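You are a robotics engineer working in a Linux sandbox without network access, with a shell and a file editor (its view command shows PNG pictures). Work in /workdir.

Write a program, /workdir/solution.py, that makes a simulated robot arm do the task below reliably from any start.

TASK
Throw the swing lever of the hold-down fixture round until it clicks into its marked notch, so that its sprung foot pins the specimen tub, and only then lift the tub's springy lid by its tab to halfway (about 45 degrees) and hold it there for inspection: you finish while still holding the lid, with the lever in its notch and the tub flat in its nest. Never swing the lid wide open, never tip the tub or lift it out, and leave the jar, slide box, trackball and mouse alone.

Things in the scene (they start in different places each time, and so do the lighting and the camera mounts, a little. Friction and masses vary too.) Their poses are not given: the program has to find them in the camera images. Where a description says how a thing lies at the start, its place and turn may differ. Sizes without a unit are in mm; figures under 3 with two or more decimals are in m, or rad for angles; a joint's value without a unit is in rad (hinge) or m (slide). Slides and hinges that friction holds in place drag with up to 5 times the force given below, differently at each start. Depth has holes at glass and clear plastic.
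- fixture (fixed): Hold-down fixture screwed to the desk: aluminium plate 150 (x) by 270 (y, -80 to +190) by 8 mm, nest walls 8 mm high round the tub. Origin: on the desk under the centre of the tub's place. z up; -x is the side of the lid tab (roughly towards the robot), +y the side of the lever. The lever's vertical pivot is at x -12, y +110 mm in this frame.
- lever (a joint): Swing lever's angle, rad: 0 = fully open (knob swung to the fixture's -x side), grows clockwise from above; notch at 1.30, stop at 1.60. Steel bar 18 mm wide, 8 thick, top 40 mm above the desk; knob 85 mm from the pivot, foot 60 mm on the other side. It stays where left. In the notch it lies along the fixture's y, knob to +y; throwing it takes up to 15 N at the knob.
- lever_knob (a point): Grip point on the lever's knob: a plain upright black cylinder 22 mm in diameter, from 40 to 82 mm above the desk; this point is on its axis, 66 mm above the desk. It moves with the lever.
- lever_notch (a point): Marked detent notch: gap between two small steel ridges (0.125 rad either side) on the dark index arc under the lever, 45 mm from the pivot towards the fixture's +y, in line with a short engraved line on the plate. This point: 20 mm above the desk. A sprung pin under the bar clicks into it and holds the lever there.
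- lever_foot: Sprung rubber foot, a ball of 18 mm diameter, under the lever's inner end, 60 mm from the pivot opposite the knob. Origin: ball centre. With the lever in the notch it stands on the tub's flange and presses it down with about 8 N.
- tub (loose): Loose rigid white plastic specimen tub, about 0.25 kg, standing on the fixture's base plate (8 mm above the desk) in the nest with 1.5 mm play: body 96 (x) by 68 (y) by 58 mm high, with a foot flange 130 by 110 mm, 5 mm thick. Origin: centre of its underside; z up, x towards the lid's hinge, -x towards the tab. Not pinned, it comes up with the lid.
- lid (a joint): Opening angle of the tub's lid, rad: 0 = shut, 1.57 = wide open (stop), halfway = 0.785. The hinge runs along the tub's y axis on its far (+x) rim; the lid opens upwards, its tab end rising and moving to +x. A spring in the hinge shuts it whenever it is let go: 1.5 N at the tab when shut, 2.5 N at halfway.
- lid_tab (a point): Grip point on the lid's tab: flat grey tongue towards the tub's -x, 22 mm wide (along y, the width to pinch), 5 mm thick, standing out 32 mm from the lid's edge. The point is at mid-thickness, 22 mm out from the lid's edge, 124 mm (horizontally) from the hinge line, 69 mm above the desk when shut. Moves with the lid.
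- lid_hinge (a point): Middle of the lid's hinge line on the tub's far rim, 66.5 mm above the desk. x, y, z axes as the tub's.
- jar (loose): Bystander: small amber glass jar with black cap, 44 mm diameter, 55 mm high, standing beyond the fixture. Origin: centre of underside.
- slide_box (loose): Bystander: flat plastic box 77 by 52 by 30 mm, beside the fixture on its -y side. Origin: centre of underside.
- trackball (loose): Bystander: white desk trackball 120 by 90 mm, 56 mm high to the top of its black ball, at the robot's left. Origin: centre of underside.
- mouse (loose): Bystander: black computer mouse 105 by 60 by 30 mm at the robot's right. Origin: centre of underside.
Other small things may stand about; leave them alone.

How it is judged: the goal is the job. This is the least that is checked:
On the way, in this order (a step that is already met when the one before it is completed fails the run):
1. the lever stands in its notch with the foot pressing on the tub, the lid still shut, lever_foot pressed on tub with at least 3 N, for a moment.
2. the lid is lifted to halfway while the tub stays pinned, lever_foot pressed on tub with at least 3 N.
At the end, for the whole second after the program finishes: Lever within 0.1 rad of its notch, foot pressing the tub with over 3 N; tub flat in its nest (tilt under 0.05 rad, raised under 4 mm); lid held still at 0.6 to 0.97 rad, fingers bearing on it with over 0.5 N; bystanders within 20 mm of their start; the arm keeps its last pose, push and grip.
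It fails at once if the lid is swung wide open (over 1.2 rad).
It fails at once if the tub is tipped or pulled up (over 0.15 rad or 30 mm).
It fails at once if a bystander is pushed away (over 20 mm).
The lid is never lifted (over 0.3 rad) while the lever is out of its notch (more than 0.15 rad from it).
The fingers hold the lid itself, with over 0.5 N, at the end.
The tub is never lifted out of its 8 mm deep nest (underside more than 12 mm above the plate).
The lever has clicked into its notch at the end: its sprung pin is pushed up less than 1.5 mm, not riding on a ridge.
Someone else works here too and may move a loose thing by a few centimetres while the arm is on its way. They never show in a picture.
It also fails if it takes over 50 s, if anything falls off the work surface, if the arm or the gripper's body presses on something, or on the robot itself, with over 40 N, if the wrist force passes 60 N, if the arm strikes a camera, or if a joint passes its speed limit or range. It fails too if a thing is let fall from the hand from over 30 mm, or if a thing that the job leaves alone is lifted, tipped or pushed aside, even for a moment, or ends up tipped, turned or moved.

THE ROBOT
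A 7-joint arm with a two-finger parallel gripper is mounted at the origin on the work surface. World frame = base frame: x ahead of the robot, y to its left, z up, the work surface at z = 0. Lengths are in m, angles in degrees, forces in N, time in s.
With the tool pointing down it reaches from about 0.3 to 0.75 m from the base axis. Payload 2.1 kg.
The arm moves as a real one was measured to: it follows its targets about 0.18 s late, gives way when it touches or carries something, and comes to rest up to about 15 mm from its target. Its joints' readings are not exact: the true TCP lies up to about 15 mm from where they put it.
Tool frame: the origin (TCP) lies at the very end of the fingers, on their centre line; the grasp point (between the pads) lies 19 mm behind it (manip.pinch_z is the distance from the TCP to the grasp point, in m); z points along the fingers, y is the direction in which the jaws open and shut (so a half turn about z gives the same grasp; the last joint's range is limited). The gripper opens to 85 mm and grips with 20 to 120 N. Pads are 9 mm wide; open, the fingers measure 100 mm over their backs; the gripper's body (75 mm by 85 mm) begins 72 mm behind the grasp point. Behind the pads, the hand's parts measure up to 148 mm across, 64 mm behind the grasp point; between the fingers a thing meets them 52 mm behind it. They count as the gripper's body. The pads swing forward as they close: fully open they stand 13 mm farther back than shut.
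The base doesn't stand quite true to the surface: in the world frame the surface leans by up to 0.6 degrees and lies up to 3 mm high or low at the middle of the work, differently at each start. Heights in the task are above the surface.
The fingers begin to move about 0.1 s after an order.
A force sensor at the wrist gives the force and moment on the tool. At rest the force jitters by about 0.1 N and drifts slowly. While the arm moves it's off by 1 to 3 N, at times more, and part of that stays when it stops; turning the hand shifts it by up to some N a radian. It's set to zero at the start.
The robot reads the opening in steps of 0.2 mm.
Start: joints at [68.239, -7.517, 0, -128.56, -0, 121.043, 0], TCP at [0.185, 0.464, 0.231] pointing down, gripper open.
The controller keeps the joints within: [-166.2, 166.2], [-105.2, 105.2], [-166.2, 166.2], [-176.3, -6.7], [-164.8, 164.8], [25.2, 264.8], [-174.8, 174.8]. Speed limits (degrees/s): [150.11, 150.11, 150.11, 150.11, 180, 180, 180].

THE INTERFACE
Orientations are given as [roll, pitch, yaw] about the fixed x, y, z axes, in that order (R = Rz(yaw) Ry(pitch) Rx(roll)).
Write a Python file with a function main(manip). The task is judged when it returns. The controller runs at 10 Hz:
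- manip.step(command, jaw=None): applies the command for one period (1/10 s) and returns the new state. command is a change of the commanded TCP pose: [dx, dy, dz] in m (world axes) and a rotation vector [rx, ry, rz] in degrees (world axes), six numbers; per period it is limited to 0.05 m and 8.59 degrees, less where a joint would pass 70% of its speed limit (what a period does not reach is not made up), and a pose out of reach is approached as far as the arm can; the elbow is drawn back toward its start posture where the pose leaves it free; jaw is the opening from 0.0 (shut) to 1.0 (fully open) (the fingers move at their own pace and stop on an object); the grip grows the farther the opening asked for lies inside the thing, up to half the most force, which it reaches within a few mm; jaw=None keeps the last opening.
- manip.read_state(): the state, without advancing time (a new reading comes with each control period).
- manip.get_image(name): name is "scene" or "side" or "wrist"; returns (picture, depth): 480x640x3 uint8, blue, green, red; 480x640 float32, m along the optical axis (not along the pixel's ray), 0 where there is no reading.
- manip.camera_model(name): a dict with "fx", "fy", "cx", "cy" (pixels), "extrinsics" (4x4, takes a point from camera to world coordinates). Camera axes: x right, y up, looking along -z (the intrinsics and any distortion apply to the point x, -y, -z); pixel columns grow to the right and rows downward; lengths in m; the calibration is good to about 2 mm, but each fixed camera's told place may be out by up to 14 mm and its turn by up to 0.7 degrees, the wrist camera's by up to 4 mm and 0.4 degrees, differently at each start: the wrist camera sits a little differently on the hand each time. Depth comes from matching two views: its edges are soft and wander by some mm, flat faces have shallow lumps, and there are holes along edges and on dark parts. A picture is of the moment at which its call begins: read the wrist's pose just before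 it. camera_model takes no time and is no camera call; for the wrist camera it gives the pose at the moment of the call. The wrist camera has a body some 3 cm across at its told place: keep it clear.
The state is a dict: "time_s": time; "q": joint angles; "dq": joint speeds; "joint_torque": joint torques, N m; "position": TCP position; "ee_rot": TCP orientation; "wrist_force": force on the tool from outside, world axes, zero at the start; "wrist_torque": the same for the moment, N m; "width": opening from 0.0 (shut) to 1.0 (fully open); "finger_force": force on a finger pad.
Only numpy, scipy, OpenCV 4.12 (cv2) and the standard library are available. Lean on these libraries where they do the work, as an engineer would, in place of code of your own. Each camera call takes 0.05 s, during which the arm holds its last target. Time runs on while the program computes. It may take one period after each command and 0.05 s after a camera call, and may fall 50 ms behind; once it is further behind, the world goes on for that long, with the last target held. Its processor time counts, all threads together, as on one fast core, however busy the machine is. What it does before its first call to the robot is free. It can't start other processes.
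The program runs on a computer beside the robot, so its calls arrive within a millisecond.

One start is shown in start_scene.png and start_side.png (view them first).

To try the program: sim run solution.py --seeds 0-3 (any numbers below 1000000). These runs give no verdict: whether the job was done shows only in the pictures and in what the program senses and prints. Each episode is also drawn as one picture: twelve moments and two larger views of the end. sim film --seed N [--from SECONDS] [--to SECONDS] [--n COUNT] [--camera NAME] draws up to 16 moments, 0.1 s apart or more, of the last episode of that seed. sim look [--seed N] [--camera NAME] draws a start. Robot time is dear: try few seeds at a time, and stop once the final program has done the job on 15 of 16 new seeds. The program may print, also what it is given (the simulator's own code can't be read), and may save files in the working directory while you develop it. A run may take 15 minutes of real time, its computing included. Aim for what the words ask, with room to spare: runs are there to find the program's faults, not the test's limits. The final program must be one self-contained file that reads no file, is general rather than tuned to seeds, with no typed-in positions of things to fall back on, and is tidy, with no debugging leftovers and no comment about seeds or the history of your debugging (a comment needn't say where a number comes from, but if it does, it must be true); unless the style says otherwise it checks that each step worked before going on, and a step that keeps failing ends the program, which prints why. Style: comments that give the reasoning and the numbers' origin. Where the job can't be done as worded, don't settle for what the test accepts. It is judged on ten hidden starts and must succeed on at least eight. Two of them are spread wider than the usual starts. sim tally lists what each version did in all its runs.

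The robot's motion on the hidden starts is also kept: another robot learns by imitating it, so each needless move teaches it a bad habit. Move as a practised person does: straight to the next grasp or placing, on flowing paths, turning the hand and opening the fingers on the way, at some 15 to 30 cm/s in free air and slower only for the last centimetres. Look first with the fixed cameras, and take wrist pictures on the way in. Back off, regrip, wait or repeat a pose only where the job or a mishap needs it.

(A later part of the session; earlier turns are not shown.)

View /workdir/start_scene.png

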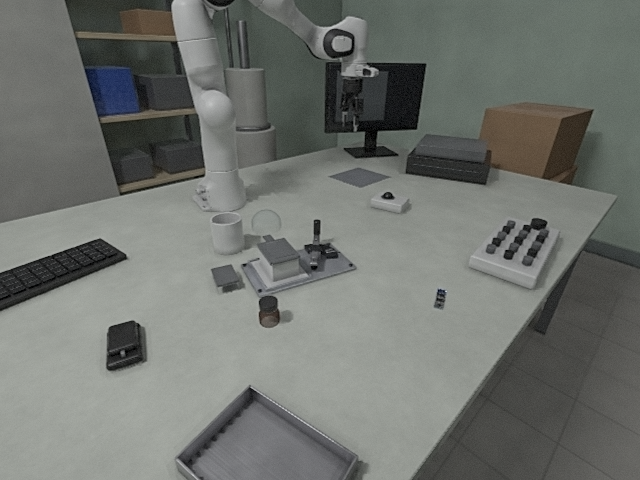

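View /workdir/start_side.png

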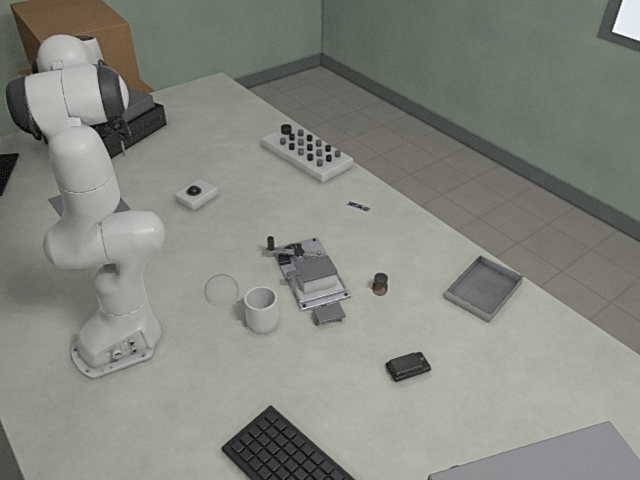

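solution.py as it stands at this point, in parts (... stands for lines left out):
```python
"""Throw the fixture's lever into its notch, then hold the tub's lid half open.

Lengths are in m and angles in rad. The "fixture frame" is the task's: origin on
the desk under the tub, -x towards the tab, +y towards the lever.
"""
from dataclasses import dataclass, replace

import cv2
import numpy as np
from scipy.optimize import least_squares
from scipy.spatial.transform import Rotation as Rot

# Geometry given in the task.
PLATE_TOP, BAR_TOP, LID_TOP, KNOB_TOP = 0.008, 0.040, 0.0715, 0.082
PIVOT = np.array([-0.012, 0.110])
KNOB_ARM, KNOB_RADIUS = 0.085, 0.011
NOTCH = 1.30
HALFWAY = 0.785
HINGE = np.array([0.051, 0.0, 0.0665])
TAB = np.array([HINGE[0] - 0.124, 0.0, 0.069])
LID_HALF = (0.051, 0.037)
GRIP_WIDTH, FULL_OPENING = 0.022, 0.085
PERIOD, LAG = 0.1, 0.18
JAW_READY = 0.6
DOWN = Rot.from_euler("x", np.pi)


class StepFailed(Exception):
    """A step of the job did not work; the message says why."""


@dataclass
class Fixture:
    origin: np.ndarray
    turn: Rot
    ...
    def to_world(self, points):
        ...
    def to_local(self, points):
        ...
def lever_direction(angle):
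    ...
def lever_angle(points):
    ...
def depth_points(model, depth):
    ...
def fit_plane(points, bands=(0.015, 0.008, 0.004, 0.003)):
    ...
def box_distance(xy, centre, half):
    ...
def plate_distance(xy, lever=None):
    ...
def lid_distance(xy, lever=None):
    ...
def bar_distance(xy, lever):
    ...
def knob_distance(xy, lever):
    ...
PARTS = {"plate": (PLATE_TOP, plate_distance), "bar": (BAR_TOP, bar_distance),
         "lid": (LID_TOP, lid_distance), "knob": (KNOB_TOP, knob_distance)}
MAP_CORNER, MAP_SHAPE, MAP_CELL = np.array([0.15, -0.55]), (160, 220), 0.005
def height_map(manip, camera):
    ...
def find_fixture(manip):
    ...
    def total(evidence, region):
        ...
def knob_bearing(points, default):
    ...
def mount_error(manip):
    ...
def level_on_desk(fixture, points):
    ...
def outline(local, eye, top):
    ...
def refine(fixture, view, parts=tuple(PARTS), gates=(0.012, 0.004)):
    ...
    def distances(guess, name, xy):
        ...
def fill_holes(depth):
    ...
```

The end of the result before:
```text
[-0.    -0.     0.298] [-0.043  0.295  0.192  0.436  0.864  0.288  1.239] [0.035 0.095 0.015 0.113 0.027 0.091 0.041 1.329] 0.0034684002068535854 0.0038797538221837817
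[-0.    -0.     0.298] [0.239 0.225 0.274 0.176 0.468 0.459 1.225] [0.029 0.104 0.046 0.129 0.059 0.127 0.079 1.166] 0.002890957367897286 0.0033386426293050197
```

```bash
cd /workdir; cat > src.py <<'E'
"""Throw the fixture's lever into its notch, then hold the tub's lid half open.

The fixed cameras find the fixture to a centimetre or two. Wrist pictures taken on
the way in refine that; as they are placed by the same joint readings as the hand,
the readings' error drops out. Only depth is used: the metal looks anything from
black to white with the lighting, but each part has a height of its own.

Units are m, rad, N and s. "Local" means the task's fixture frame: origin on the
desk under the tub, -x towards the tab, +y towards the lever.
"""
from dataclasses import dataclass, replace

import cv2
import numpy as np
from scipy.optimize import least_squares
from scipy.spatial.transform import Rotation as Rot

# Sizes the task does not give, measured in wrist pictures.
LID_HALF = (0.051, 0.037)
BAR_MIDDLE, BAR_HALF_LENGTH = 0.0145, 0.0855    # along the bar, from pivot to knob
HUB_RADIUS = 0.015
FINGER_FACE = -0.0085                           # tool x of a finger's camera-side face

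# Figures from the task; the hinge is taken to lie at the lid's far edge.
PLATE_TOP, FLANGE_TOP, BAR_TOP, LID_TOP, KNOB_TOP = 0.008, 0.013, 0.040, 0.0715, 0.082
PIVOT = np.array([-0.012, 0.110])
KNOB_ARM, KNOB_RADIUS = 0.085, 0.011
HINGE = np.array([LID_HALF[0], 0.0, 0.0665])
TAB = np.array([HINGE[0] - 0.124, 0.0, 0.069])
NOTCH, HALFWAY = 1.30, 0.785
GRIP_WIDTH, FULL_OPENING = 0.022, 0.085         # knob and tab are equally wide
PERIOD, LAG = 0.1, 0.18

# Choices.
JAW_READY = 0.6         # 51 mm: some 14 mm clear on either side of knob or tab
JAW_GRIP = 0.15         # far enough inside 22 mm for the full grip
NOTCH_AIM = 0.025       # the lever is steered to this near the notch ...
NOTCH_LIMIT = 0.045     # ... and is in it up to this; the ridges are 0.125 away
FORCE_LIMIT = 40.0      # well under the 60 N the wrist may see
TRIES = 3
DOWN = Rot.from_euler("x", np.pi)               # fingers down, jaws along y
MAP_CORNER, MAP_SHAPE, MAP_CELL = np.array([0.15, -0.55]), (160, 220), 0.005


class StepFailed(Exception):
    """A step of the job did not work; the message says why."""


# ---------------------------------------------------------------- the model

@dataclass
class Fixture:
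    """Where the fixture stands in the world, and its lever's angle."""
    origin: np.ndarray
    turn: Rot
    lever: float

    def to_world(self, points):
        return points @ self.turn.as_matrix().T + self.origin

    def to_local(self, points):
        return (points - self.origin) @ self.turn.as_matrix()


def lever_direction(angle):
    return np.array([np.sin(angle - NOTCH), np.cos(angle - NOTCH)])


def lever_angle(local):
    """The lever angle at which the knob points towards the given local points."""
    return NOTCH + np.arctan2(local[..., 0] - PIVOT[0], local[..., 1] - PIVOT[1])


# Outlines seen from above, as signed distances (negative inside) of local points.

def box_distance(xy, centre, half):
    return np.maximum(np.abs(xy[..., 0] - centre[0]) - half[0],
                      np.abs(xy[..., 1] - centre[1]) - half[1])


def plate_distance(xy, lever=None):
    return box_distance(xy, (0.0, 0.055), (0.075, 0.135))


def lid_distance(xy, lever=None):
    return np.minimum(box_distance(xy, (0.0, 0.0), LID_HALF),
                      box_distance(xy, (-LID_HALF[0], 0.0), (0.032, GRIP_WIDTH / 2)))


def bar_distance(xy, lever):
    along = lever_direction(lever)
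    bar = (xy - PIVOT) @ np.array([along, [along[1], -along[0]]]).T
    return np.minimum(box_distance(bar, (BAR_MIDDLE, 0.0), (BAR_HALF_LENGTH, 0.009)),
                      np.linalg.norm(bar, axis=-1) - HUB_RADIUS)


def knob_distance(xy, lever):
    return np.linalg.norm(xy - PIVOT - KNOB_ARM * lever_direction(lever), axis=-1) - KNOB_RADIUS


PARTS = {"plate": (PLATE_TOP, plate_distance), "bar": (BAR_TOP, bar_distance),
         "lid": (LID_TOP, lid_distance), "knob": (KNOB_TOP, knob_distance)}


# ---------------------------------------------------------------- seeing

def depth_points(model, depth):
    """The world point of every pixel; NaN where there is no reading."""
    rows, cols = np.ogrid[:depth.shape[0], :depth.shape[1]]
    points = np.stack([(cols - model["cx"]) / model["fx"] * depth,
                       (model["cy"] - rows) / model["fy"] * depth, -depth], -1)
    points[depth <= 0] = np.nan
    pose = np.asarray(model["extrinsics"])
    return points @ pose[:3, :3].T + pose[:3, 3]


def fill_holes(depth):
    """Close the thin holes along edges, which would break up the outlines."""
    valid = cv2.blur(np.float32(depth > 0), (5, 5))
    around = cv2.blur(depth, (5, 5)) / np.maximum(valid, 0.1)
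    return np.where((depth <= 0) & (valid > 0.1), around, depth)


def fit_plane(points, bands=(0.015, 0.008, 0.004, 0.003)):
    """(a, b, c) of the main plane z = a x + b y + c; narrowing bands shed outliers."""
    points = points[::max(1, len(points) // 2000)]
    terms = np.c_[points[:, :2], np.ones(len(points))]
    plane = np.array([0.0, 0.0, np.median(points[:, 2])])
    for band in bands:
        near = np.abs(points[:, 2] - terms @ plane) < band
        plane = np.linalg.lstsq(terms[near], points[near, 2], rcond=None)[0]
    return plane


def height_map(manip, camera):
    """Heights above the desk over the area ahead of the robot; NaN where unseen."""
    points = depth_points(manip.camera_model(camera), manip.get_image(camera)[1])
    points = points[(points[..., 2] > -0.05) & (points[..., 2] < 0.2)]
    cells = np.floor((points[:, :2] - MAP_CORNER) / MAP_CELL).astype(int)
    inside = ((cells >= 0) & (cells < MAP_SHAPE)).all(1)
    points, cells = points[inside], cells[inside]
    desk = fit_plane(points)
    heights = np.full(MAP_SHAPE, np.nan)
    np.fmax.at(heights, tuple(cells.T), points[:, 2] - points[:, :2] @ desk[:2] - desk[2])
    return heights


def knob_bearing(tall, default):
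    """The lever's angle from those of the tall local points that lie on the knob's arc."""
    angles = lever_angle(tall)
    on_arc = ((np.abs(np.linalg.norm(tall[:, :2] - PIVOT, axis=1) - KNOB_ARM) < 0.035)
              & (angles > -0.4) & (angles < 1.9))
    return float(np.median(angles[on_arc])) if on_arc.any() else default


def find_fixture(manip):
    """Search the fixed cameras' height maps for a lid-shaped plateau at the lid's
    height, with nothing as tall round it and the lever's hub beside it."""
    maps = np.array([height_map(manip, camera) for camera in ("scene", "side")])
    at_lid = (np.abs(maps - LID_TOP) < 0.013).mean(0)
    low, high = (maps < 0.03).mean(0), (maps > 0.088).mean(0)
    raised = ((maps > 0.025) & (maps < 0.095)).mean(0)
    offsets = np.moveaxis(np.mgrid[-30:31, -30:31], 0, -1) * MAP_CELL

    def total(evidence, region):
        return cv2.filter2D(np.float32(evidence), -1, np.float32(region),
                            borderType=cv2.BORDER_CONSTANT)

    best, fixture = 0.3, None       # a lid seen whole by both cameras scores about 1
    for yaw in np.radians(np.arange(-90, 91, 5)):
        turn = Rot.from_euler("z", yaw)
        xy = offsets @ turn.as_matrix()[:2, :2]
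        lid = lid_distance(xy) < 0
        moat = (box_distance(xy, (0.0, 0.0), (0.085, 0.07)) < 0) & ~lid
        hub = np.linalg.norm(xy - PIVOT, axis=-1) < 0.03
        score = (total(at_lid - low - high, lid) - total(at_lid + high, moat)
                 + total(raised, hub)) / lid.sum()
        if score.max() > best:
            best = score.max()
            cell = np.array(np.unravel_index(score.argmax(), MAP_SHAPE))
            fixture = Fixture(np.append(MAP_CORNER + (cell + 0.5) * MAP_CELL, 0.0), turn, 0.0)
        ALL = score if yaw < -1.57 else np.maximum(ALL, score)  #D
    if fixture is None:
        raise StepFailed("the fixed cameras do not show the fixture")
    cells = np.argwhere((maps > 0.055) & (maps < 0.095))[:, 1:]
    tall = fixture.to_local(np.c_[MAP_CORNER + (cells + 0.5) * MAP_CELL, np.zeros(len(cells))])
    ALL[max(0,cell[0]-20):cell[0]+20, max(0,cell[1]-20):cell[1]+20] = 0; print("coarse %.2f next %.2f" % (best, ALL.max()), fixture.origin.round(2), fixture.turn.as_rotvec(degrees=True)[2].round(), round(knob_bearing(tall, -9), 2))  #D
    return replace(fixture, lever=knob_bearing(tall, fixture.lever))


def mount_error(manip):
    """By how much the wrist camera misplaces things, in tool axes.

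    Up to 4 mm matters for 9 mm pads on a round knob. The fingers, wide open at the
    start, are in the picture at a known place and so serve as a gauge.
    """
    state = manip.read_state()
    points = depth_points(manip.camera_model("wrist"), manip.get_image("wrist")[1])
    tool = Rot.from_euler("xyz", state["ee_rot"], degrees=True).as_matrix()
    x, y, z = ((points.reshape(-1, 3) - state["position"]) @ tool).T
    errors = []
    for side in (-1, 1):
        finger = (np.abs(x) < 0.018) & (np.abs(side * y - 0.045) < 0.01) & (np.abs(z + 0.045) < 0.007)
        if finger.sum() < 50:
            raise StepFailed("the wrist camera does not show the fingers")
        # Low percentiles pick the near face and the inner face; the latter average to y = 0.
        errors.append([np.percentile(x[finger], 10) - FINGER_FACE,
                       side * np.percentile(side * y[finger], 5), 0.0])
    print("mount", (np.mean(errors, 0) * 1e3).round(1))  #D
    return np.mean(errors, 0)


def level_on_desk(fixture, points):
    """Set the fixture's height and lean from the desk round its plate."""
    local = fixture.to_local(points[::4, ::4])
    away = plate_distance(local)
    desk = local[(away > 0.02) & (away < 0.2) & (np.abs(local[..., 2]) < 0.035)]
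    if len(desk) < 500:
        return fixture
    a, b, c = fit_plane(desk)
    return replace(fixture, origin=fixture.to_world(np.array([0.0, 0.0, c])),
                   turn=fixture.turn * Rot.from_rotvec([b, -a, 0.0]))


def outline(local, eye, top):
    """Local xy of the contour just below `top`, but not where something taller makes it."""
    level = top - 0.004
    height = local[..., 2]
    by_lower = cv2.dilate(np.uint8(height < level), np.ones((3, 3), np.uint8))
    by_taller = cv2.dilate(np.uint8(height > top + 0.01), np.ones((13, 13), np.uint8))
    edge = local[(height >= level) & (by_lower > 0) & (by_taller == 0)][::3]
    # Depth is poor at an edge, so cut the pixel's ray with the contour's level.
    return (eye + (edge - eye) * ((level - eye[2]) / (edge[:, 2:] - eye[2])))[:, :2]


def refine(fixture, points, eye, parts, gates):
    """Fit the parts' outlines to a wrist picture; None if one of them is not there.

    Each round uses the contour points that lie within its gate of the model.
    """
    fixture = level_on_desk(fixture, points)
    local, eye = fixture.to_local(points), fixture.to_local(eye)
    edges = {name: outline(local, eye, PARTS[name][0]) for name in parts}
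    lever = knob_bearing(edges["knob"], fixture.lever) if "knob" in edges else fixture.lever
    fit = prior = np.array([0.0, 0.0, 0.0, lever])      # x, y, yaw, lever

    def distances(guess, name, xy):
        cos, sin = np.cos(guess[2]), np.sin(guess[2])
        return PARTS[name][1]((xy - guess[:2]) @ np.array([[cos, -sin], [sin, cos]]), guess[3])

    def residuals(guess, near):
        # The weak prior only keeps in place what this view leaves free.
        return np.concatenate([distances(guess, name, xy) for name, xy in near.items()]
                              + [(guess - prior) * [0.2, 0.2, 0.02, 0.02]])

    for gate in gates:
        near = {name: xy[np.abs(distances(fit, name, xy)) < gate] for name, xy in edges.items()}
        fit = least_squares(residuals, fit, args=(near,), loss="soft_l1", f_scale=gate / 4,
                            x_scale=[1, 1, 10, 10], max_nfev=10).x
    print("  fit", (fit[:2] * 1e3).round(1), fit[2:].round(3), {n: int((np.abs(distances(fit, n, xy)) < 0.002).sum()) for n, xy in edges.items()})  #D
    if any((np.abs(distances(fit, name, xy)) < 0.002).sum() < 15 for name, xy in edges.items()):
        return None
    return Fixture(fixture.to_world(np.array([fit[0], fit[1], 0.0])),
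                   fixture.turn * Rot.from_euler("z", fit[2]), fit[3])


def tub_lift(local):
    """How the tub's flange stands off its seat: (tilt as a rotation vector, rise of
    the flange's visible front half). The strip used keeps clear of body and nest wall."""
    flange = local[(box_distance(local, (0.0, 0.0), (0.061, 0.051)) < 0)
                   & (box_distance(local, (0.0, 0.0), (0.053, 0.040)) > 0)
                   & (local[..., 0] < -0.025) & (np.abs(local[..., 2] - FLANGE_TOP) < 0.012)]
    if len(flange) < 100:
        raise StepFailed("the tub's flange is not to be seen in its nest")
    a, b, _ = fit_plane(flange, bands=(0.006, 0.003, 0.0015, 0.001))
    return np.array([b, -a, 0.0]), np.median(flange[:, 2]) - FLANGE_TOP


def lid_angle(local):
    """The lid's opening, from the strip of its top that shows between the fingers."""
    x, y, z = (local[np.abs(local[..., 1]) < 0.006] - HINGE).T
    radius = np.hypot(x, z)
    strip = (radius > 0.07) & (radius < 0.125) & (z > 0.002)
    if strip.sum() < 100:
        raise StepFailed("the lid is not to be seen between the fingers")
    return np.median(np.arctan2(z[strip], -x[strip]) - (LID_TOP - HINGE[2]) / radius[strip])


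# ---------------------------------------------------------------- moving

def capped(vector, limit):
    return vector * min(1.0, limit / max(np.linalg.norm(vector), 1e-9))


def ease(share):
    """From 0 to 1, starting and ending at rest."""
    return share * share * (3 - 2 * share)


class Arm:
    """Steers by absolute poses. The arm stops short of its targets, so a trim, built up
    from the tracking error, is added to what is asked of it."""

    def __init__(self, manip):
        self.manip = manip
        self.state = manip.read_state()
        self.sent = self.position, self.rotation
        self.wanted = [self.sent] * 3
        self.trim, self.turn_trim, self.force_zero = np.zeros((3, 3))

    @property
    def position(self):
        return np.array(self.state["position"])

    @property
    def rotation(self):
        return Rot.from_euler("xyz", self.state["ee_rot"], degrees=True)

    @property
    def force(self):
        return self.state["wrist_force"] - self.force_zero

    @property
    def opening(self):
        return self.state["width"] * FULL_OPENING

    @property
    def holding(self):
        # Under the full grip the opening reads 3 to 4 mm less than the thing's width.
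        return abs(self.opening - GRIP_WIDTH) < 0.007 and self.state["finger_force"] > 10

    def command(self, position, rotation, jaw=None):
        """One period towards a pose. Returns the errors in position and in rotation
        against what was wanted LAG ago, so that mere lateness is not trimmed."""
        shift = capped(position + self.trim - self.sent[0], 0.045)
        turn = Rot.from_rotvec(self.turn_trim) * rotation * self.sent[1].inv()
        turn = capped(turn.as_rotvec(), np.radians(8))
        self.state = self.manip.step(np.r_[shift, np.degrees(turn)], jaw=jaw)
        self.sent = self.sent[0] + shift, Rot.from_rotvec(turn) * self.sent[1]
        self.wanted = self.wanted[1:] + [(position, rotation)]
        (p0, r0), (p1, r1) = self.wanted[:2]
        share = 2 - LAG / PERIOD
        return (p0 + share * (p1 - p0) - self.position,
                (r0 * self.rotation.inv()).as_rotvec() + share * (r1 * r0.inv()).as_rotvec())

    def move_free(self, position, rotation, gain):
        """One period with the jaws ready; `gain` is the share of the error that is trimmed."""
        error, turn_error = self.command(position, rotation, JAW_READY)
        self.trim = capped(self.trim + gain * error, 0.03)
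        self.turn_trim = capped(self.turn_trim + gain * turn_error, 0.05)
        if np.linalg.norm(self.force) > FORCE_LIMIT / 2:
            raise StepFailed("the hand ran into something")

    def move_held(self, position, rotation, tangent, press=0.0):
        """One period holding a hinged thing. Position is trimmed along the arc's tangent
        only; across it the hand yields until it exerts just the force `press`."""
        error, turn_error = self.command(position, rotation)
        along = np.outer(tangent, tangent)
        give = 0.0003 * (self.force + press)        # m per N and period
        self.trim = capped(self.trim + 0.15 * along @ error + give - along @ give, 0.05)
        self.turn_trim = capped(self.turn_trim + 0.15 * turn_error, 0.05)
        if not self.holding:
            raise StepFailed("the grip slipped")
        if np.linalg.norm(self.force) > FORCE_LIMIT:
            raise StepFailed("the held part is jammed")

    def grip(self):
        """Close on the knob or the tab; True if it is held."""
        self.force_zero = np.array(self.state["wrist_force"])
        for _ in range(12):
            self.command(*self.wanted[-1], JAW_GRIP)
            if self.holding:
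                break
        # The trim suited the way in; the next move goes another way.
        self.trim, self.turn_trim = np.zeros((2, 3))
        return self.holding

    def release(self):
        """Open, letting the trim die away so that the freed hand does not spring."""
        for _ in range(10):
            self.trim, self.turn_trim = 0.4 * self.trim, 0.4 * self.turn_trim
            self.command(*self.wanted[-1], JAW_READY)
            if self.opening > GRIP_WIDTH + 0.005:
                break


def knob_pose(fixture):
    """The grasp on the knob, the fingertips 15 mm above the bar.

    With the jaws along the bar the hand arrives turned about as it started, and the
    throw itself turns it to how it must stand for the tab.
    """
    knob = np.append(PIVOT + KNOB_ARM * lever_direction(fixture.lever), BAR_TOP + 0.015)
    return fixture.to_world(knob), fixture.turn * Rot.from_euler("z", NOTCH - fixture.lever) * DOWN


def tab_pose(fixture):
    """The grasp on the tab, which lies 13 mm up the pads.

    The hand will turn outwards with the lid, so it starts leaning towards the robot:
    more when far out, to stay in reach, less when near, not to fold the elbow up.
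    """
    tab = fixture.to_world(TAB)
    lean = np.radians(np.interp(np.linalg.norm(tab[:2]), [0.35, 0.65], [8, 33]))
    rotation = fixture.turn * Rot.from_euler("y", -lean) * DOWN
    return tab + rotation.apply([0.0, 0.0, 0.013]), rotation


# ---------------------------------------------------------------- the job

class Job:
    def __init__(self, manip):
        self.manip = manip
        self.arm = Arm(manip)
        self.fixture = self.mount = self.points = None
        self.latched = False

    def look(self, parts, gates=(0.012, 0.004)):
        """Update the fixture from a wrist picture; True if the parts were found."""
        self.arm.state = self.manip.read_state()
        model = self.manip.camera_model("wrist")
        depth = self.manip.get_image("wrist")[1]
        pose = np.array(model["extrinsics"])
        pose[:3, 3] -= self.arm.rotation.apply(self.mount)
        self.points = depth_points({**model, "extrinsics": pose}, fill_holes(depth))
        fixture = refine(self.fixture, self.points, pose[:3, 3], parts, gates)
        self.fixture = fixture or self.fixture
        return fixture is not None

    def approach(self, grasp, via, cruise, looks, tolerance):
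        """Fly one Bezier curve, drawn towards `via`, that runs into the pose
        grasp(fixture) along the fingers. `looks` lists (path left, arguments of look);
        each picture bends the rest of the curve. `tolerance` is in tool axes."""
        arm, looks = self.arm, list(looks)
        start, start_rotation = arm.wanted[-1]
        goal, rotation = grasp(self.fixture)
        u = np.linspace(0, 1, 200)
        weights = np.stack([(1 - u) ** 3, 3 * u * (1 - u) ** 2, 3 * u * u * (1 - u), u ** 3], 1)
        done, speed, seen = 0.0, 0.0, False
        while done < 1:
            new_goal, new_rotation = grasp(self.fixture)
            goal = goal + 0.5 * (new_goal - goal)
            rotation = Rot.from_rotvec(0.4 * (new_rotation * rotation.inv()).as_rotvec()) * rotation
            path = weights @ np.array([start, via, goal - rotation.apply([0.0, 0.0, 0.12]), goal])
            run = np.r_[0, np.cumsum(np.linalg.norm(np.diff(path, axis=0), axis=1))]
            length = run[-1]
            left = (1 - done) * length
            speed = min(speed + 0.07, cruise, 0.025 + 2.2 * left)
            done = min(1.0, done + speed * PERIOD / length)
            # The hand has finished turning 30 mm out; the trim works on the slow last 60 mm.
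            turned = ease(min(1.0, done * length / (length - 0.03)))
            turn = Rot.from_rotvec(turned * (rotation * start_rotation.inv()).as_rotvec())
            arm.move_free(np.array([np.interp(done * length, run, axis) for axis in path.T]),
                          turn * start_rotation, gain=0.25 if left < 0.06 else 0.0)
            if looks and left < looks[0][0]:
                seen = self.look(*looks.pop(0)[1:]) or seen
            if not looks and not seen:
                raise StepFailed("the wrist camera does not show what is to be gripped")
        for _ in range(20):
            if (np.abs(rotation.inv().apply(arm.position - goal)) < tolerance).all():
                print("arrive", arm.state["time_s"], "waited", _, (rotation.inv().apply(arm.position - goal) * 1e3).round(1))  #D
                return
            arm.move_free(goal, rotation, gain=0.3)
        raise StepFailed("the hand does not reach its grasp")

    def throw_lever(self):
        parts = ("plate", "bar", "knob")
        wide = (0.035, 0.012, 0.004)    # takes in the fixed cameras' and the joints' errors
        self.approach(knob_pose, via=self.way_out(knob_pose), cruise=0.28,
                      looks=[(0.17, parts, wide), (0.10, parts, wide), (0.06, parts)],
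                      tolerance=[0.0025, 0.003, 0.008])
        if not self.arm.grip():
            raise StepFailed("the fingers missed the knob")
        for _ in range(TRIES):
            self.swing_lever()
            # The bar stays in view, so it is checked before the knob is let go.
            if self.look(("plate", "bar")) and abs(self.fixture.lever - NOTCH) < 0.035:
                self.latched = True
                self.arm.release()
                return
        raise StepFailed("the lever does not settle in its notch")

    def way_out(self, grasp):
        """The first Bezier handle: straight up if the hand is down among things,
        else straight for a point above the grasp."""
        low = self.arm.position[2] < 0.18
        return (self.arm.position + [0.0, 0.0, 0.12] if low
                else grasp(self.fixture)[0] + [0.0, 0.0, 0.16])

    def swing_lever(self):
        """Carry the knob round its arc, turning with it, until the hand is at the notch."""
        arm, fixture = self.arm, self.fixture
        wanted, rate = fixture.lever, 0.0
        offset = wanted - lever_angle(fixture.to_local(arm.position))
        for _ in range(60):
            # Slow towards the end, so that the pin drops between the ridges and stays.
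            rate = min(rate + 0.35, 1.1, 0.2 + 2.5 * abs(NOTCH - wanted))
            wanted += np.clip(NOTCH - wanted, -rate * PERIOD, rate * PERIOD)
            position, rotation = knob_pose(replace(fixture, lever=wanted - offset))
            arm.move_held(position, rotation, tangent=rotation.apply([1.0, 0.0, 0.0]))
            fixture.lever = lever_angle(fixture.to_local(arm.position)) + offset
            print(f"   . {wanted:.3f} {fixture.lever:.3f}", rotation.inv().apply(arm.force).round(1), rotation.inv().apply(arm.trim * 1e3).round(1), round(arm.state["wrist_torque"][2], 2), round(arm.opening * 1e3, 1))  #D
            if abs(fixture.lever - NOTCH) < NOTCH_AIM:
                print("swung", _, round(fixture.lever, 3), rotation.inv().apply(arm.force).round(1))  #D
                return
        raise StepFailed("the lever does not go round to its notch")

    def lift_lid(self):
        arm = self.arm
        parts = ("plate", "bar", "lid")
        # The last picture fits the lid alone, as the tub has play in its nest.
        self.approach(tab_pose, via=self.way_out(tab_pose), cruise=0.23,
                      looks=[(0.15, parts), (0.08, parts), (0.04, ("lid",))],
                      tolerance=[0.005, 0.002, 0.006])
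        self.check_lever()
        if not arm.grip():
            raise StepFailed("the fingers missed the tab")
        self.look(("plate",))
        grasp = self.fixture.to_local(arm.position) - HINGE, self.fixture.turn.inv() * arm.rotation
        print("tub0", *[np.round(v, 4) for v in tub_lift(self.fixture.to_local(self.points))])  #D
        steps = 20
        for step in range(1, steps + 15):
            swing = Rot.from_euler("y", HALFWAY * ease(min(1.0, step / steps)))
            lid = self.fixture.turn * swing
            arm.move_held(self.fixture.to_world(HINGE + swing.apply(grasp[0])), lid * grasp[1],
                          tangent=lid.apply([0.0, 0.0, 1.0]), press=lid.apply([1.5, 0.0, 0.0]))
            print("   .", step, lid.inv().apply(arm.force).round(1), lid.inv().apply(arm.trim * 1e3).round(1), (lid.inv().apply(arm.position - arm.wanted[-1][0]) * 1e3).round(1))  #D
            if step in (7, 11, 15, 23, 34):
                self.look(("plate", "bar"))
                L = self.fixture.to_local(self.points); print("tub", *[np.round(v, 4) for v in tub_lift(L)], round(lid_angle(L), 3))  #D

    def check_lever(self):
        if abs(self.fixture.lever - NOTCH) > NOTCH_LIMIT:
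            self.latched = False
            raise StepFailed(f"the lever stands at {self.fixture.lever:.2f} rad, out of its notch")

    def run(self):
        if self.fixture is None:
            self.fixture = find_fixture(self.manip)
        if self.mount is None:
            self.mount = mount_error(self.manip)
        if not self.latched:
            self.throw_lever()
        self.lift_lid()


def main(manip):
    Job(manip).run()
E
cat src.py wrap.py > dev.py; sim run dev.py --seeds 2-4
```

```text
seed 2: ran (13.8 s, 0.2 s of it while the program computed)
  peaks (forces smoothed over 0.04 s; joint_speed as a share of its limit): {'wrist_N': 10.58, 'joint_speed': 0.48}
  printed:
    d/r_1093268.pkl
    coarse 0.78 next 0.30 [ 0.65 -0.09  0.  ] -15.0 0.19
    mount [ 3.5 -0.2  0. ]
      fit [  4.5 -14.3] [0.012 0.152] {'plate': 219, 'bar': 103, 'knob': 57}
      fit [-1.  0.] [-0.007  0.144] {'plate': 225, 'bar': 178, 'knob': 40}
      fit [-0.4  0.7] [-0.001  0.14 ] {'plate': 220, 'bar': 216, 'knob': 63}
    arrive 3.7 waited 1 [ 0.4 -0.8 -5.2]
       . 0.175 0.141 [-2.9 -4.6 -4.4] [-0.4 -1.4 -1.3] -0.15 19.2
       . 0.245 0.144 [1.3 0.2 0.7] [-0.7 -1.3 -1.1] 0.34 19.2
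       . 0.350 0.180 [2.5 1.3 4.7] [-0.7 -0.8  0.3] 0.52 19.2
       . 0.460 0.251 [ 2.2 -0.7  1.6] [-0.5 -0.9  0.8] 0.5 19.2
       . 0.570 0.346 [2.5 2.  1.4] [-0.2 -0.3  1.2] 0.43 19.2
       . 0.680 0.444 [2.6 1.5 0.8] [0.3 0.2 1.4] 0.51 19.2
       . 0.790 0.546 [ 3.5 -0.8  2.4] [ 1.  -0.1  2.1] 0.53 19.2
       . 0.900 0.653 [ 2.5 -0.5  1.9] [ 1.6 -0.4  2.7] 0.53 19.2
       . 1.010 0.761 [ 0.7 -0.6  3.4] [ 2.3 -0.7  3.7] 0.62 19.2
       . 1.103 0.859 [ 2.  -0.5  2.4] [ 3.  -1.1  4.5] 0.85 19.2
       . 1.172 0.968 [ 0.5 -1.3  1.2] [ 3.7 -1.7  4.8] 0.67 19.2
       . 1.224 1.056 [-1.6 -0.9  0.4] [ 4.4 -2.1  4.9] 0.79 19.2
       . 1.263 1.130 [-1.4 -0.9 -1.2] [ 5.  -2.5  4.6] 0.64 19.2
       . 1.292 1.197 [-2.   1.  -1.1] [ 5.4 -2.4  4.2] 0.48 19.2
       . 1.300 1.251 [-2.3 -1.4 -1.4] [ 5.6 -2.8  3.8] 0.37 19.2
       . 1.300 1.276 [-3.1  0.6 -3.1] [ 5.8 -2.7  2.9] 0.45 19.2
    swung 15 1.276 [-3.1  0.6 -3.1]
      fit [ 0.5 -0.5] [0.008 1.317] {'plate': 199, 'bar': 222}
      fit [-1.  -0.2] [-0.007  1.304] {'plate': 318, 'bar': 241, 'lid': 194}
      fit [-1.   3.5] [0.006 1.312] {'plate': 401, 'bar': 233, 'lid': 233}
      fit [-2.1 -0.1] [0.005 1.312] {'lid': 161}
    arrive 8.4 waited 3 [-4.3 -1.  -1.7]
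      fit [1.4 1.8] [-0.001  1.312] {'plate': 379}
    tub0 [0.0012 0.0051 0.    ] -0.0001
       . 1 [-5.6 -0.8  3. ] [-1.2 -0.2 -0.1] [ 0.4  0.2 -0.5]
       . 2 [-2.6 -1.9  4.5] [-1.6 -0.8 -0.1] [ 0.4  0.3 -2.7]
       . 3 [ 0.8 -1.2  1.9] [-0.9 -1.2 -0. ] [ 0.1  0.6 -5.5]
       . 4 [ 2.2 -0.2 -0.2] [ 0.2 -1.2  0.4] [ 0.5  0.5 -9.3]
       . 5 [ 2.   0.4 -0.4] [ 1.3 -1.1  1.2] [  1.2   0.1 -13.7]
       . 6 [ 0.8  0.5 -0.8] [ 1.9 -0.9  2.4] [  1.9  -0.3 -16.9]
       . 7 [ 1.   0.4 -1.6] [ 2.5 -0.8  3.7] [  2.3  -0.9 -18.1]
      fit [ 1.1 -1.6] [-0.002  1.308] {'plate': 380, 'bar': 185}
    tub [-0.0004  0.0046  0.    ] -0.0 0.062
       . 8 [ 1.5 -0.7 -0.4] [ 3.2 -1.   4.2] [  1.1  -0.5 -14.2]
       . 9 [ 1.7 -0.2 -1.7] [ 3.9 -1.1  4.6] [  1.5  -1.  -14.3]
       . 10 [ 4.5  0.3 -2. ] [ 5.5 -1.   5. ] [  1.5  -1.7 -13.1]
       . 11 [ 4.4  1.1 -1.6] [ 6.9 -0.7  5. ] [  1.4  -2.3 -10.3]
      fit [ 0.7 -2.8] [-0.002  1.315] {'plate': 363, 'bar': 195}
    tub [-0.0027 -0.0094  0.    ] 0.0 0.354
       . 12 [ 4.9  1.1 -3.1] [ 8.5 -0.3  4.5] [ 0.6 -0.9 -6.9]
       . 13 [ 3.6 -0.1 -2.4] [ 9.8 -0.3  4.7] [  1.   -1.4 -10.2]
       . 14 [ 2.4  0.4 -2.6] [10.7 -0.2  5.4] [  1.3  -1.9 -12.6]
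       . 15 [ 1.5  0.3 -2.4] [11.3 -0.1  6.3] [  1.4  -2.4 -13. ]
      fit [ 0.4 -3. ] [-0.003  1.315] {'plate': 365, 'bar': 195}
    tub [-0.004  -0.0135  0.    ] 0.0002 0.546
       . 16 [-0.2  0.1 -2.2] [11.4 -0.1  6.9] [ 1.  -1.3 -9.7]
       . 17 [-0.1  1.5 -2.2] [11.6  0.4  7.5] [ 1.1 -1.9 -9.8]
       . 18 [-1.3 -0.5 -2.1] [11.5  0.2  8.2] [ 1.  -2.1 -8.9]
       . 19 [-2.3 -0.5 -1.5] [11.1  0.1  8.8] [ 0.9 -2.3 -7.1]
       . 20 [-2.4 -0.4 -2.2] [10.8 -0.   9.3] [ 0.7 -2.5 -4.7]
       . 21 [-3.9 -0.4 -2.6] [10.1 -0.1  9.6] [ 0.5 -2.5 -2.4]
       . 22 [-3.8 -0.1 -2. ] [ 9.4 -0.2  9.7] [ 0.5 -2.6 -0.9]
       . 23 [-3.7 -0.3 -2.4] [ 8.7 -0.3  9.7] [ 0.5 -2.6  0.1]
      fit [ 0.1 -2.4] [0.    1.313] {'plate': 301, 'bar': 210}
    tub [-0.0014 -0.0042  0.    ] 0.0 0.784
       . 24 [-3.1 -0.2 -2.6] [ 8.2 -0.3  9.5] [ 0.3 -1.1  1.3]
       . 25 [-3.2  0.2 -2.6] [ 7.7 -0.3  9.4] [ 0.3 -1.1  1.3]
       . 26 [-3.3  0.  -2.6] [ 7.2 -0.3  9.2] [ 0.3 -1.1  1.3]
       . 27 [-3.1  0.2 -2.6] [ 6.7 -0.2  9. ] [ 0.3 -1.1  1.3]
       . 28 [-3.2  0.2 -2.5] [ 6.2 -0.1  8.8] [ 0.3 -1.1  1.3]
       . 29 [-3.3  0.2 -2.5] [ 5.6 -0.1  8.6] [ 0.3 -1.1  1.3]
       . 30 [-3.2  0.2 -2.5] [ 5.1 -0.   8.4] [ 0.3 -1.1  1.3]
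       . 31 [-3.3  0.4 -2.5] [4.6 0.1 8.2] [ 0.3 -1.1  1.3]
       . 32 [-3.1  0.3 -2.5] [4.1 0.2 8. ] [ 0.3 -1.1  1.3]
       . 33 [-3.1  0.2 -2.5] [3.6 0.2 7.8] [ 0.3 -1.1  1.3]
       . 34 [-3.2  0.1 -2.7] [3.1 0.3 7.6] [ 0.3 -1.1  1.5]
      fit [-0.3 -0.2] [-0.001  1.316] {'plate': 328, 'bar': 199}
    tub [-0.0019 -0.0018  0.    ] 0.0 0.794
seed 3: ran (13.6 s, 0.2 s of it while the program computed)
  peaks (forces smoothed over 0.04 s; joint_speed as a share of its limit): {'wrist_N': 12.27, 'joint_speed': 0.65}
  printed:
    d/r_1091039.pkl
    coarse 0.84 next 0.29 [ 0.6  -0.18  0.  ] 5.0 0.47
    mount [0.4 0.5 0. ]
      fit [  2.4 -10.3] [-0.041  0.324] {'plate': 198, 'bar': 83, 'knob': 41}
      fit [-2.   0.5] [-0.012  0.304] {'plate': 218, 'bar': 181, 'knob': 45}
      fit [0.2 1.1] [0.004 0.309] {'plate': 221, 'bar': 218, 'knob': 58}
    arrive 3.7 waited 0 [ 0.7 -0.2 -7.3]
       . 0.344 0.309 [-2.8 -5.3 -6.3] [-0.1 -1.6 -1.9] -0.11 19.2
       . 0.414 0.314 [-1.5 -0.8 -2.7] [-0.2 -1.8 -2.7] 0.22 19.2
       . 0.519 0.350 [0.9 3.2 3.4] [-0.3 -0.8 -1.7] 0.34 19.2
       . 0.629 0.416 [2.3 3.4 5.8] [-0.1  0.2  0.1] 0.46 19.2
       . 0.739 0.504 [2.1 1.4 2.9] [0.5 0.7 0.9] 0.45 19.2
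       . 0.849 0.604 [2.3 1.3 0.9] [1.2 1.  1.2] 0.45 19.2
       . 0.959 0.706 [1.1 0.6 3.4] [2.1 1.  2.3] 0.5 19.2
       . 1.064 0.803 [-1.3 -0.5 -0.1] [3.1 0.6 2.2] 0.72 19.2
       . 1.143 0.898 [ 0.5 -0.1  1.6] [4.2 0.4 2.7] 0.77 19.2
       . 1.202 0.997 [-0.6  0.7  0.4] [5.3 0.3 2.8] 0.65 19.2
       . 1.247 1.071 [-1.3 -0.4  0.7] [ 6.4 -0.   3. ] 0.83 19.2
       . 1.280 1.143 [-0.4 -0.3  0.4] [ 7.2 -0.3  3.2] 0.6 19.2
       . 1.300 1.205 [-0.7 -0.4 -1. ] [ 7.8 -0.6  2.9] 0.43 19.2
       . 1.300 1.252 [-2.5  0.4 -1.3] [ 8.2 -0.5  2.5] 0.36 19.2
       . 1.300 1.273 [-2.   0.6 -1. ] [ 8.6 -0.3  2.2] 0.39 19.2
       . 1.300 1.277 [-2.9  0.4 -1.5] [ 8.9 -0.2  1.7] 0.54 19.2
    swung 15 1.277 [-2.9  0.4 -1.5]
      fit [ 0.4 -0.4] [0.008 1.311] {'plate': 198, 'bar': 222}
      fit [-2.1 -1.9] [-0.004  1.312] {'plate': 295, 'bar': 235, 'lid': 223}
      fit [-0.3  2.1] [0.001 1.314] {'plate': 365, 'bar': 231, 'lid': 224}
      fit [-0.6  0.3] [0.012 1.314] {'lid': 197}
    arrive 8.2 waited 1 [-0.  -0.3 -1.8]
      fit [0.9 0.5] [-0.008  1.314] {'plate': 382}
    tub0 [-0.0032 -0.0082  0.    ] 0.0001
       . 1 [-5.8  3.3  6.2] [-1.3  1.   0.4] [ 0.1  0.  -0.7]
       . 2 [-5.4  0.7  4.1] [-2.5  1.2  0.7] [ 0.3  0.3 -2.5]
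       . 3 [-3.7  0.8  1.9] [-3.1  1.5  0.7] [ 0.6  0.2 -5.2]
       . 4 [-2.4  1.6 -1. ] [-3.4  1.9  1. ] [ 1.   0.2 -9. ]
       . 5 [-2.4  0.5 -1.1] [-3.7  2.1  1.7] [  1.5   0.2 -13.1]
       . 6 [ 0.5 -0.4 -0.7] [-3.2  1.9  2.5] [  1.7   0.3 -15.8]
       . 7 [ 0.  -1.5 -0.9] [-2.9  1.5  3.1] [  1.8   0.6 -15.6]
      fit [-0.   0.7] [-0.002  1.314] {'plate': 371, 'bar': 180}
    tub [-0.0079 -0.0072  0.    ] 0.0003 0.086
       . 8 [ 2.2 -3.   0. ] [-1.9  0.6  2.8] [  0.9  -0.1 -10.3]
       . 9 [ 1.8 -3.1 -1.2] [-1.1 -0.4  2.7] [  0.8   0.3 -11.3]
       . 10 [ 4.3 -4.  -2.2] [ 0.5 -1.6  2.6] [  0.5   0.5 -11.6]
       . 11 [ 4.7 -3.1 -1.9] [ 2.2 -2.5  2.2] [ 0.2  0.5 -9.6]
      fit [-0.7 -1.9] [0.002 1.31 ] {'plate': 364, 'bar': 201}
    tub [-0.0207 -0.0026  0.    ] 0.001 0.364
       . 12 [ 5.  -2.9 -2. ] [ 4.  -3.4  1.3] [ 0.   1.5 -5.1]
       . 13 [ 5.3 -1.7 -2.7] [ 5.9 -3.9  1.1] [ 0.3  0.7 -8.2]
       . 14 [ 3.1 -2.6 -2.6] [ 7.3 -4.7  1.4] [  0.7  -0.3 -11.1]
       . 15 [ 2.1 -3.4 -1.7] [ 8.3 -5.7  2.1] [  0.7  -0.9 -12.1]
      fit [-0.1 -1.9] [-0.     1.319] {'plate': 364, 'bar': 207}
    tub [-0.0104  0.0029  0.    ] 0.0005 0.548
       . 16 [ 0.1 -2.1 -2. ] [ 8.7 -6.3  2.4] [ 0.6 -0.6 -9.4]
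       . 17 [-1.2 -2.1 -1.8] [ 8.7 -6.9  2.9] [ 0.6 -1.2 -9.5]
       . 18 [-0.4 -2.4 -1.7] [ 8.9 -7.6  3.5] [ 0.5 -1.7 -8.6]
       . 19 [-0.7 -1.8 -1.5] [ 9.1 -8.2  4. ] [ 0.3 -2.2 -6.8]
       . 20 [-2.1 -1.2 -1.8] [ 8.9 -8.5  4.5] [ 0.1 -2.7 -4.6]
       . 21 [-2.8 -1.1 -1.8] [ 8.5 -8.9  4.8] [-0.1 -3.2 -2.7]
       . 22 [-2.6 -0.5 -1.3] [ 8.2 -9.   5. ] [-0.2 -3.3 -1.6]
       . 23 [-2.7 -0.2 -1.6] [ 7.8 -9.1  5.1] [-0.2 -3.4 -0.7]
      fit [-0.3 -2.9] [-0.004  1.307] {'plate': 309, 'bar': 211}
    tub [-0.0007 -0.0019  0.    ] 0.0001 0.772
       . 24 [-3.2  0.4 -1.9] [ 7.4 -8.9  5.1] [ 0.3 -1.5  0.1]
       . 25 [-3.6  1.  -1.8] [ 6.8 -8.6  5.1] [ 0.3 -1.5 -0. ]
       . 26 [-4.4  1.2 -1.9] [ 5.9 -8.3  5.2] [ 0.3 -1.6 -0.4]
       . 27 [-4.8  1.  -1.8] [ 4.9 -7.9  5.3] [ 0.3 -1.6 -0.8]
       . 28 [-4.5  1.  -1.8] [ 4.  -7.6  5.4] [ 0.3 -1.6 -0.9]
       . 29 [-1.8  0.2 -1.9] [ 3.9 -7.6  5.5] [ 0.2 -1.5 -0.6]
       . 30 [-1.6  0.2 -2. ] [ 3.9 -7.5  5.6] [ 0.3 -1.5 -0.4]
       . 31 [-1.5  0.5 -1.9] [ 3.9 -7.4  5.6] [ 0.3 -1.6 -0. ]
       . 32 [-1.9  0.3 -2.2] [ 3.8 -7.3  5.5] [ 0.3 -1.6  0.5]
       . 33 [-2.1  0.4 -2. ] [ 3.6 -7.2  5.3] [ 0.4 -1.6  1.1]
       . 34 [-2.2  0.5 -1.9] [ 3.4 -7.   5.1] [ 0.4 -1.6  1.6]
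      fit [ 0.2 -0.2] [0.003 1.31 ] {'plate': 302, 'bar': 201}
    tub [-0.0007 -0.0071  0.    ] 0.0001 0.791
seed 4: ran (13.62 s, 0.23 s of it while the program computed)
  peaks (forces smoothed over 0.04 s; joint_speed as a share of its limit): {'wrist_N': 10.53, 'joint_speed': 0.36}
  printed:
    d/r_1095645.pkl
    coarse 0.90 next 0.30 [ 0.55 -0.14  0.  ] -15.0 0.37
    mount [-0.2  0.6  0. ]
      fit [17.2 -4.1] [0.011 0.381] {'plate': 218, 'bar': 101, 'knob': 35}
      fit [-1.1 -0.1] [-0.005  0.365] {'plate': 193, 'bar': 161, 'knob': 46}
      fit [-0.8  0.7] [-0.     0.364] {'plate': 223, 'bar': 215, 'knob': 64}
    arrive 3.625 waited 1 [ 0.5  0.3 -5. ]
       . 0.399 0.365 [-3.8 -3.7 -5.6] [-0.4 -1.1 -1.7] -0.22 19.5
       . 0.469 0.368 [1.2 1.8 1.5] [-0.7 -0.5 -1.2] 0.35 19.5
       . 0.574 0.402 [3.1 2.2 5.4] [-0.5  0.2  0.4] 0.58 19.5
       . 0.684 0.471 [3.3 1.3 3.3] [-0.2  0.6  1.4] 0.57 19.5
       . 0.794 0.564 [ 3.  -0.9  2.3] [0.3 0.4 2.1] 0.53 19.5
       . 0.904 0.662 [ 3.3 -1.2  2.1] [1.  0.  2.7] 0.56 19.5
       . 1.014 0.765 [ 3.3 -0.8  1.7] [ 1.6 -0.3  3.2] 0.62 19.5
       . 1.106 0.860 [ 2.4 -0.3 -0.7] [ 2.4 -0.6  3. ] 0.85 19.5
       . 1.174 0.967 [ 0.9 -0.4 -0.3] [ 3.2 -0.9  3. ] 0.7 19.5
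       . 1.226 1.056 [-0.6  0.1 -0.7] [ 4.  -1.   2.7] 0.79 19.5
       . 1.264 1.129 [ 0.9 -0.   0.6] [ 4.7 -1.2  2.9] 0.7 19.5
       . 1.293 1.197 [ 1.4 -0.1  0.8] [ 5.1 -1.3  3.2] 0.54 19.5
       . 1.300 1.253 [ 0.3 -0.3  0. ] [ 5.3 -1.5  3.2] 0.41 19.5
       . 1.300 1.281 [-1.   0.4 -1.6] [ 5.5 -1.4  2.7] 0.45 19.5
    swung 13 1.281 [-1.   0.4 -1.6]
      fit [-0.2 -1.5] [0.003 1.315] {'plate': 204, 'bar': 216}
      fit [-0.3 -1.6] [-0.003  1.307] {'plate': 276, 'bar': 229, 'lid': 184}
      fit [-0.8  3. ] [0.004 1.315] {'plate': 352, 'bar': 228, 'lid': 212}
      fit [-1.8  0.3] [0.008 1.315] {'lid': 159}
    arrive 8.225 waited 4 [-4.8  1.4 -0.3]
      fit [1.8 2.3] [-0.001  1.315] {'plate': 380}
    tub0 [-0.0006  0.0009  0.    ] 0.0001
       . 1 [-0.6  1.1  1. ] [ 0.3  0.3 -0.3] [ 0.2 -0.  -0.6]
       . 2 [0.7 0.2 1. ] [ 0.9  0.4 -0.4] [ 0.3  0.1 -2.7]
       . 3 [-0.3 -0.2  2.5] [ 1.3  0.3 -0.2] [ 0.5  0.2 -5.9]
       . 4 [ 0.7 -0.6  0.1] [2.  0.1 0.3] [ 0.8  0.1 -9.7]
       . 5 [ 0.2 -0.7 -0.7] [ 2.5 -0.1  1.3] [  1.1  -0.1 -14.2]
       . 6 [ 0.8 -1.8 -0.9] [ 3.1 -0.6  2.6] [  1.5  -0.4 -17.7]
       . 7 [-0.6 -1.9 -0.7] [ 3.2 -1.2  4.1] [  1.8  -0.8 -19.4]
      fit [-0.1 -1.4] [-0.002  1.314] {'plate': 341, 'bar': 169}
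    tub [-0.0022  0.0037  0.    ] 0.0001 0.062
       . 8 [-0.3 -2.9 -0.8] [ 3.4 -2.1  5. ] [  1.2  -0.4 -16. ]
       . 9 [ 1.5 -2.2 -1.4] [ 4.  -2.8  5.8] [  1.3  -0.9 -16.2]
       . 10 [ 2.6 -1.7 -1.4] [ 4.9 -3.3  6.3] [  0.8  -1.3 -14.1]
       . 11 [ 5.  -2.6 -2.6] [ 6.4 -4.   6.3] [  0.4  -1.8 -10.7]
      fit [-0.4 -2.9] [-0.     1.316] {'plate': 333, 'bar': 201}
    tub [-0.0001 -0.0071  0.    ] 0.0001 0.363
       . 12 [ 3.4 -1.9 -2.3] [ 7.5 -4.6  5.7] [ 0.2 -0.6 -5.8]
       . 13 [ 2.7 -1.5 -3.4] [ 8.5 -5.   5.7] [ 0.4 -1.2 -9.4]
       . 14 [ 1.8 -0.9 -2.4] [ 9.2 -5.3  6.3] [  0.6  -1.9 -12. ]
       . 15 [ 1.7 -0.5 -2.8] [ 9.8 -5.5  7. ] [  0.7  -2.5 -12.6]
      fit [-0.6 -2.1] [-0.003  1.311] {'plate': 327, 'bar': 192}
    tub [ 0.0006 -0.0035  0.    ] 0.0 0.559
       . 16 [-0.3 -0.1 -2.8] [ 9.9 -5.5  7.4] [ 1.  -2.1 -9. ]
       . 17 [-0.  -0.5 -3.4] [10.1 -5.6  8. ] [ 0.9 -2.4 -9.3]
       . 18 [-0.8 -1.  -2.6] [10.1 -5.9  8.6] [ 0.7 -2.7 -8.4]
       . 19 [-1.3 -1.  -3. ] [10.  -6.2  9.1] [ 0.5 -3.  -6.6]
       . 20 [-1.8 -0.5 -2.4] [ 9.9 -6.4  9.4] [ 0.3 -3.2 -4.2]
       . 21 [-2.9 -0.1 -2.3] [ 9.5 -6.4  9.7] [ 0.2 -3.4 -2.1]
       . 22 [-3.7  0.1 -2. ] [ 8.8 -6.4  9.8] [ 0.1 -3.4 -0.7]
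       . 23 [-3.5 -0.3 -2.2] [ 8.2 -6.4  9.7] [ 0.1 -3.4  0.2]
      fit [-0.7 -2.4] [-0.     1.303] {'plate': 275, 'bar': 180}
    tub [-0.0032 -0.0082  0.    ] 0.0001 0.791
       . 24 [-3.6 -0.1 -2.3] [ 7.6 -6.5  9.6] [ 0.5 -1.7  1.6]
       . 25 [-3.7  0.4 -2.6] [ 6.9 -6.4  9.4] [ 0.5 -1.8  1.6]
       . 26 [-3.7  0.5 -2.4] [ 6.3 -6.2  9.2] [ 0.5 -1.8  1.5]
       . 27 [-3.6  0.2 -2.7] [ 5.7 -6.1  8.9] [ 0.5 -1.8  1.5]
       . 28 [-3.6  0.2 -2.4] [ 5.  -6.1  8.7] [ 0.5 -1.8  1.4]
       . 29 [-3.7  0.2 -2.5] [ 4.4 -6.   8.5] [ 0.6 -1.8  1.4]
       . 30 [-4.  -0.1 -2.4] [ 3.6 -6.   8.3] [ 0.6 -1.8  1.3]
       . 31 [-3.7  0.3 -2.3] [ 3.  -6.   8.1] [ 0.6 -1.8  1.3]
       . 32 [-3.   0.2 -2.3] [ 2.5 -5.9  7.9] [ 0.5 -1.8  1.4]
       . 33 [-2.3  0.3 -2.3] [ 2.3 -5.8  7.7] [ 0.5 -1.8  1.4]
       . 34 [-1.8  0.3 -2.4] [ 2.2 -5.7  7.5] [ 0.5 -1.8  1.5]
      fit [ 0.  -0.1] [-0.001  1.3  ] {'plate': 275, 'bar': 166}
    tub [-0.0031 -0.0103  0.    ] 0.0001 0.796
seed 2 drawn, picture: /workdir/pics/film_14_2.png
seed 3 drawn, picture: /workdir/pics/film_14_3.png
seed 4 drawn, picture: /workdir/pics/film_14_4.png
3 run
```

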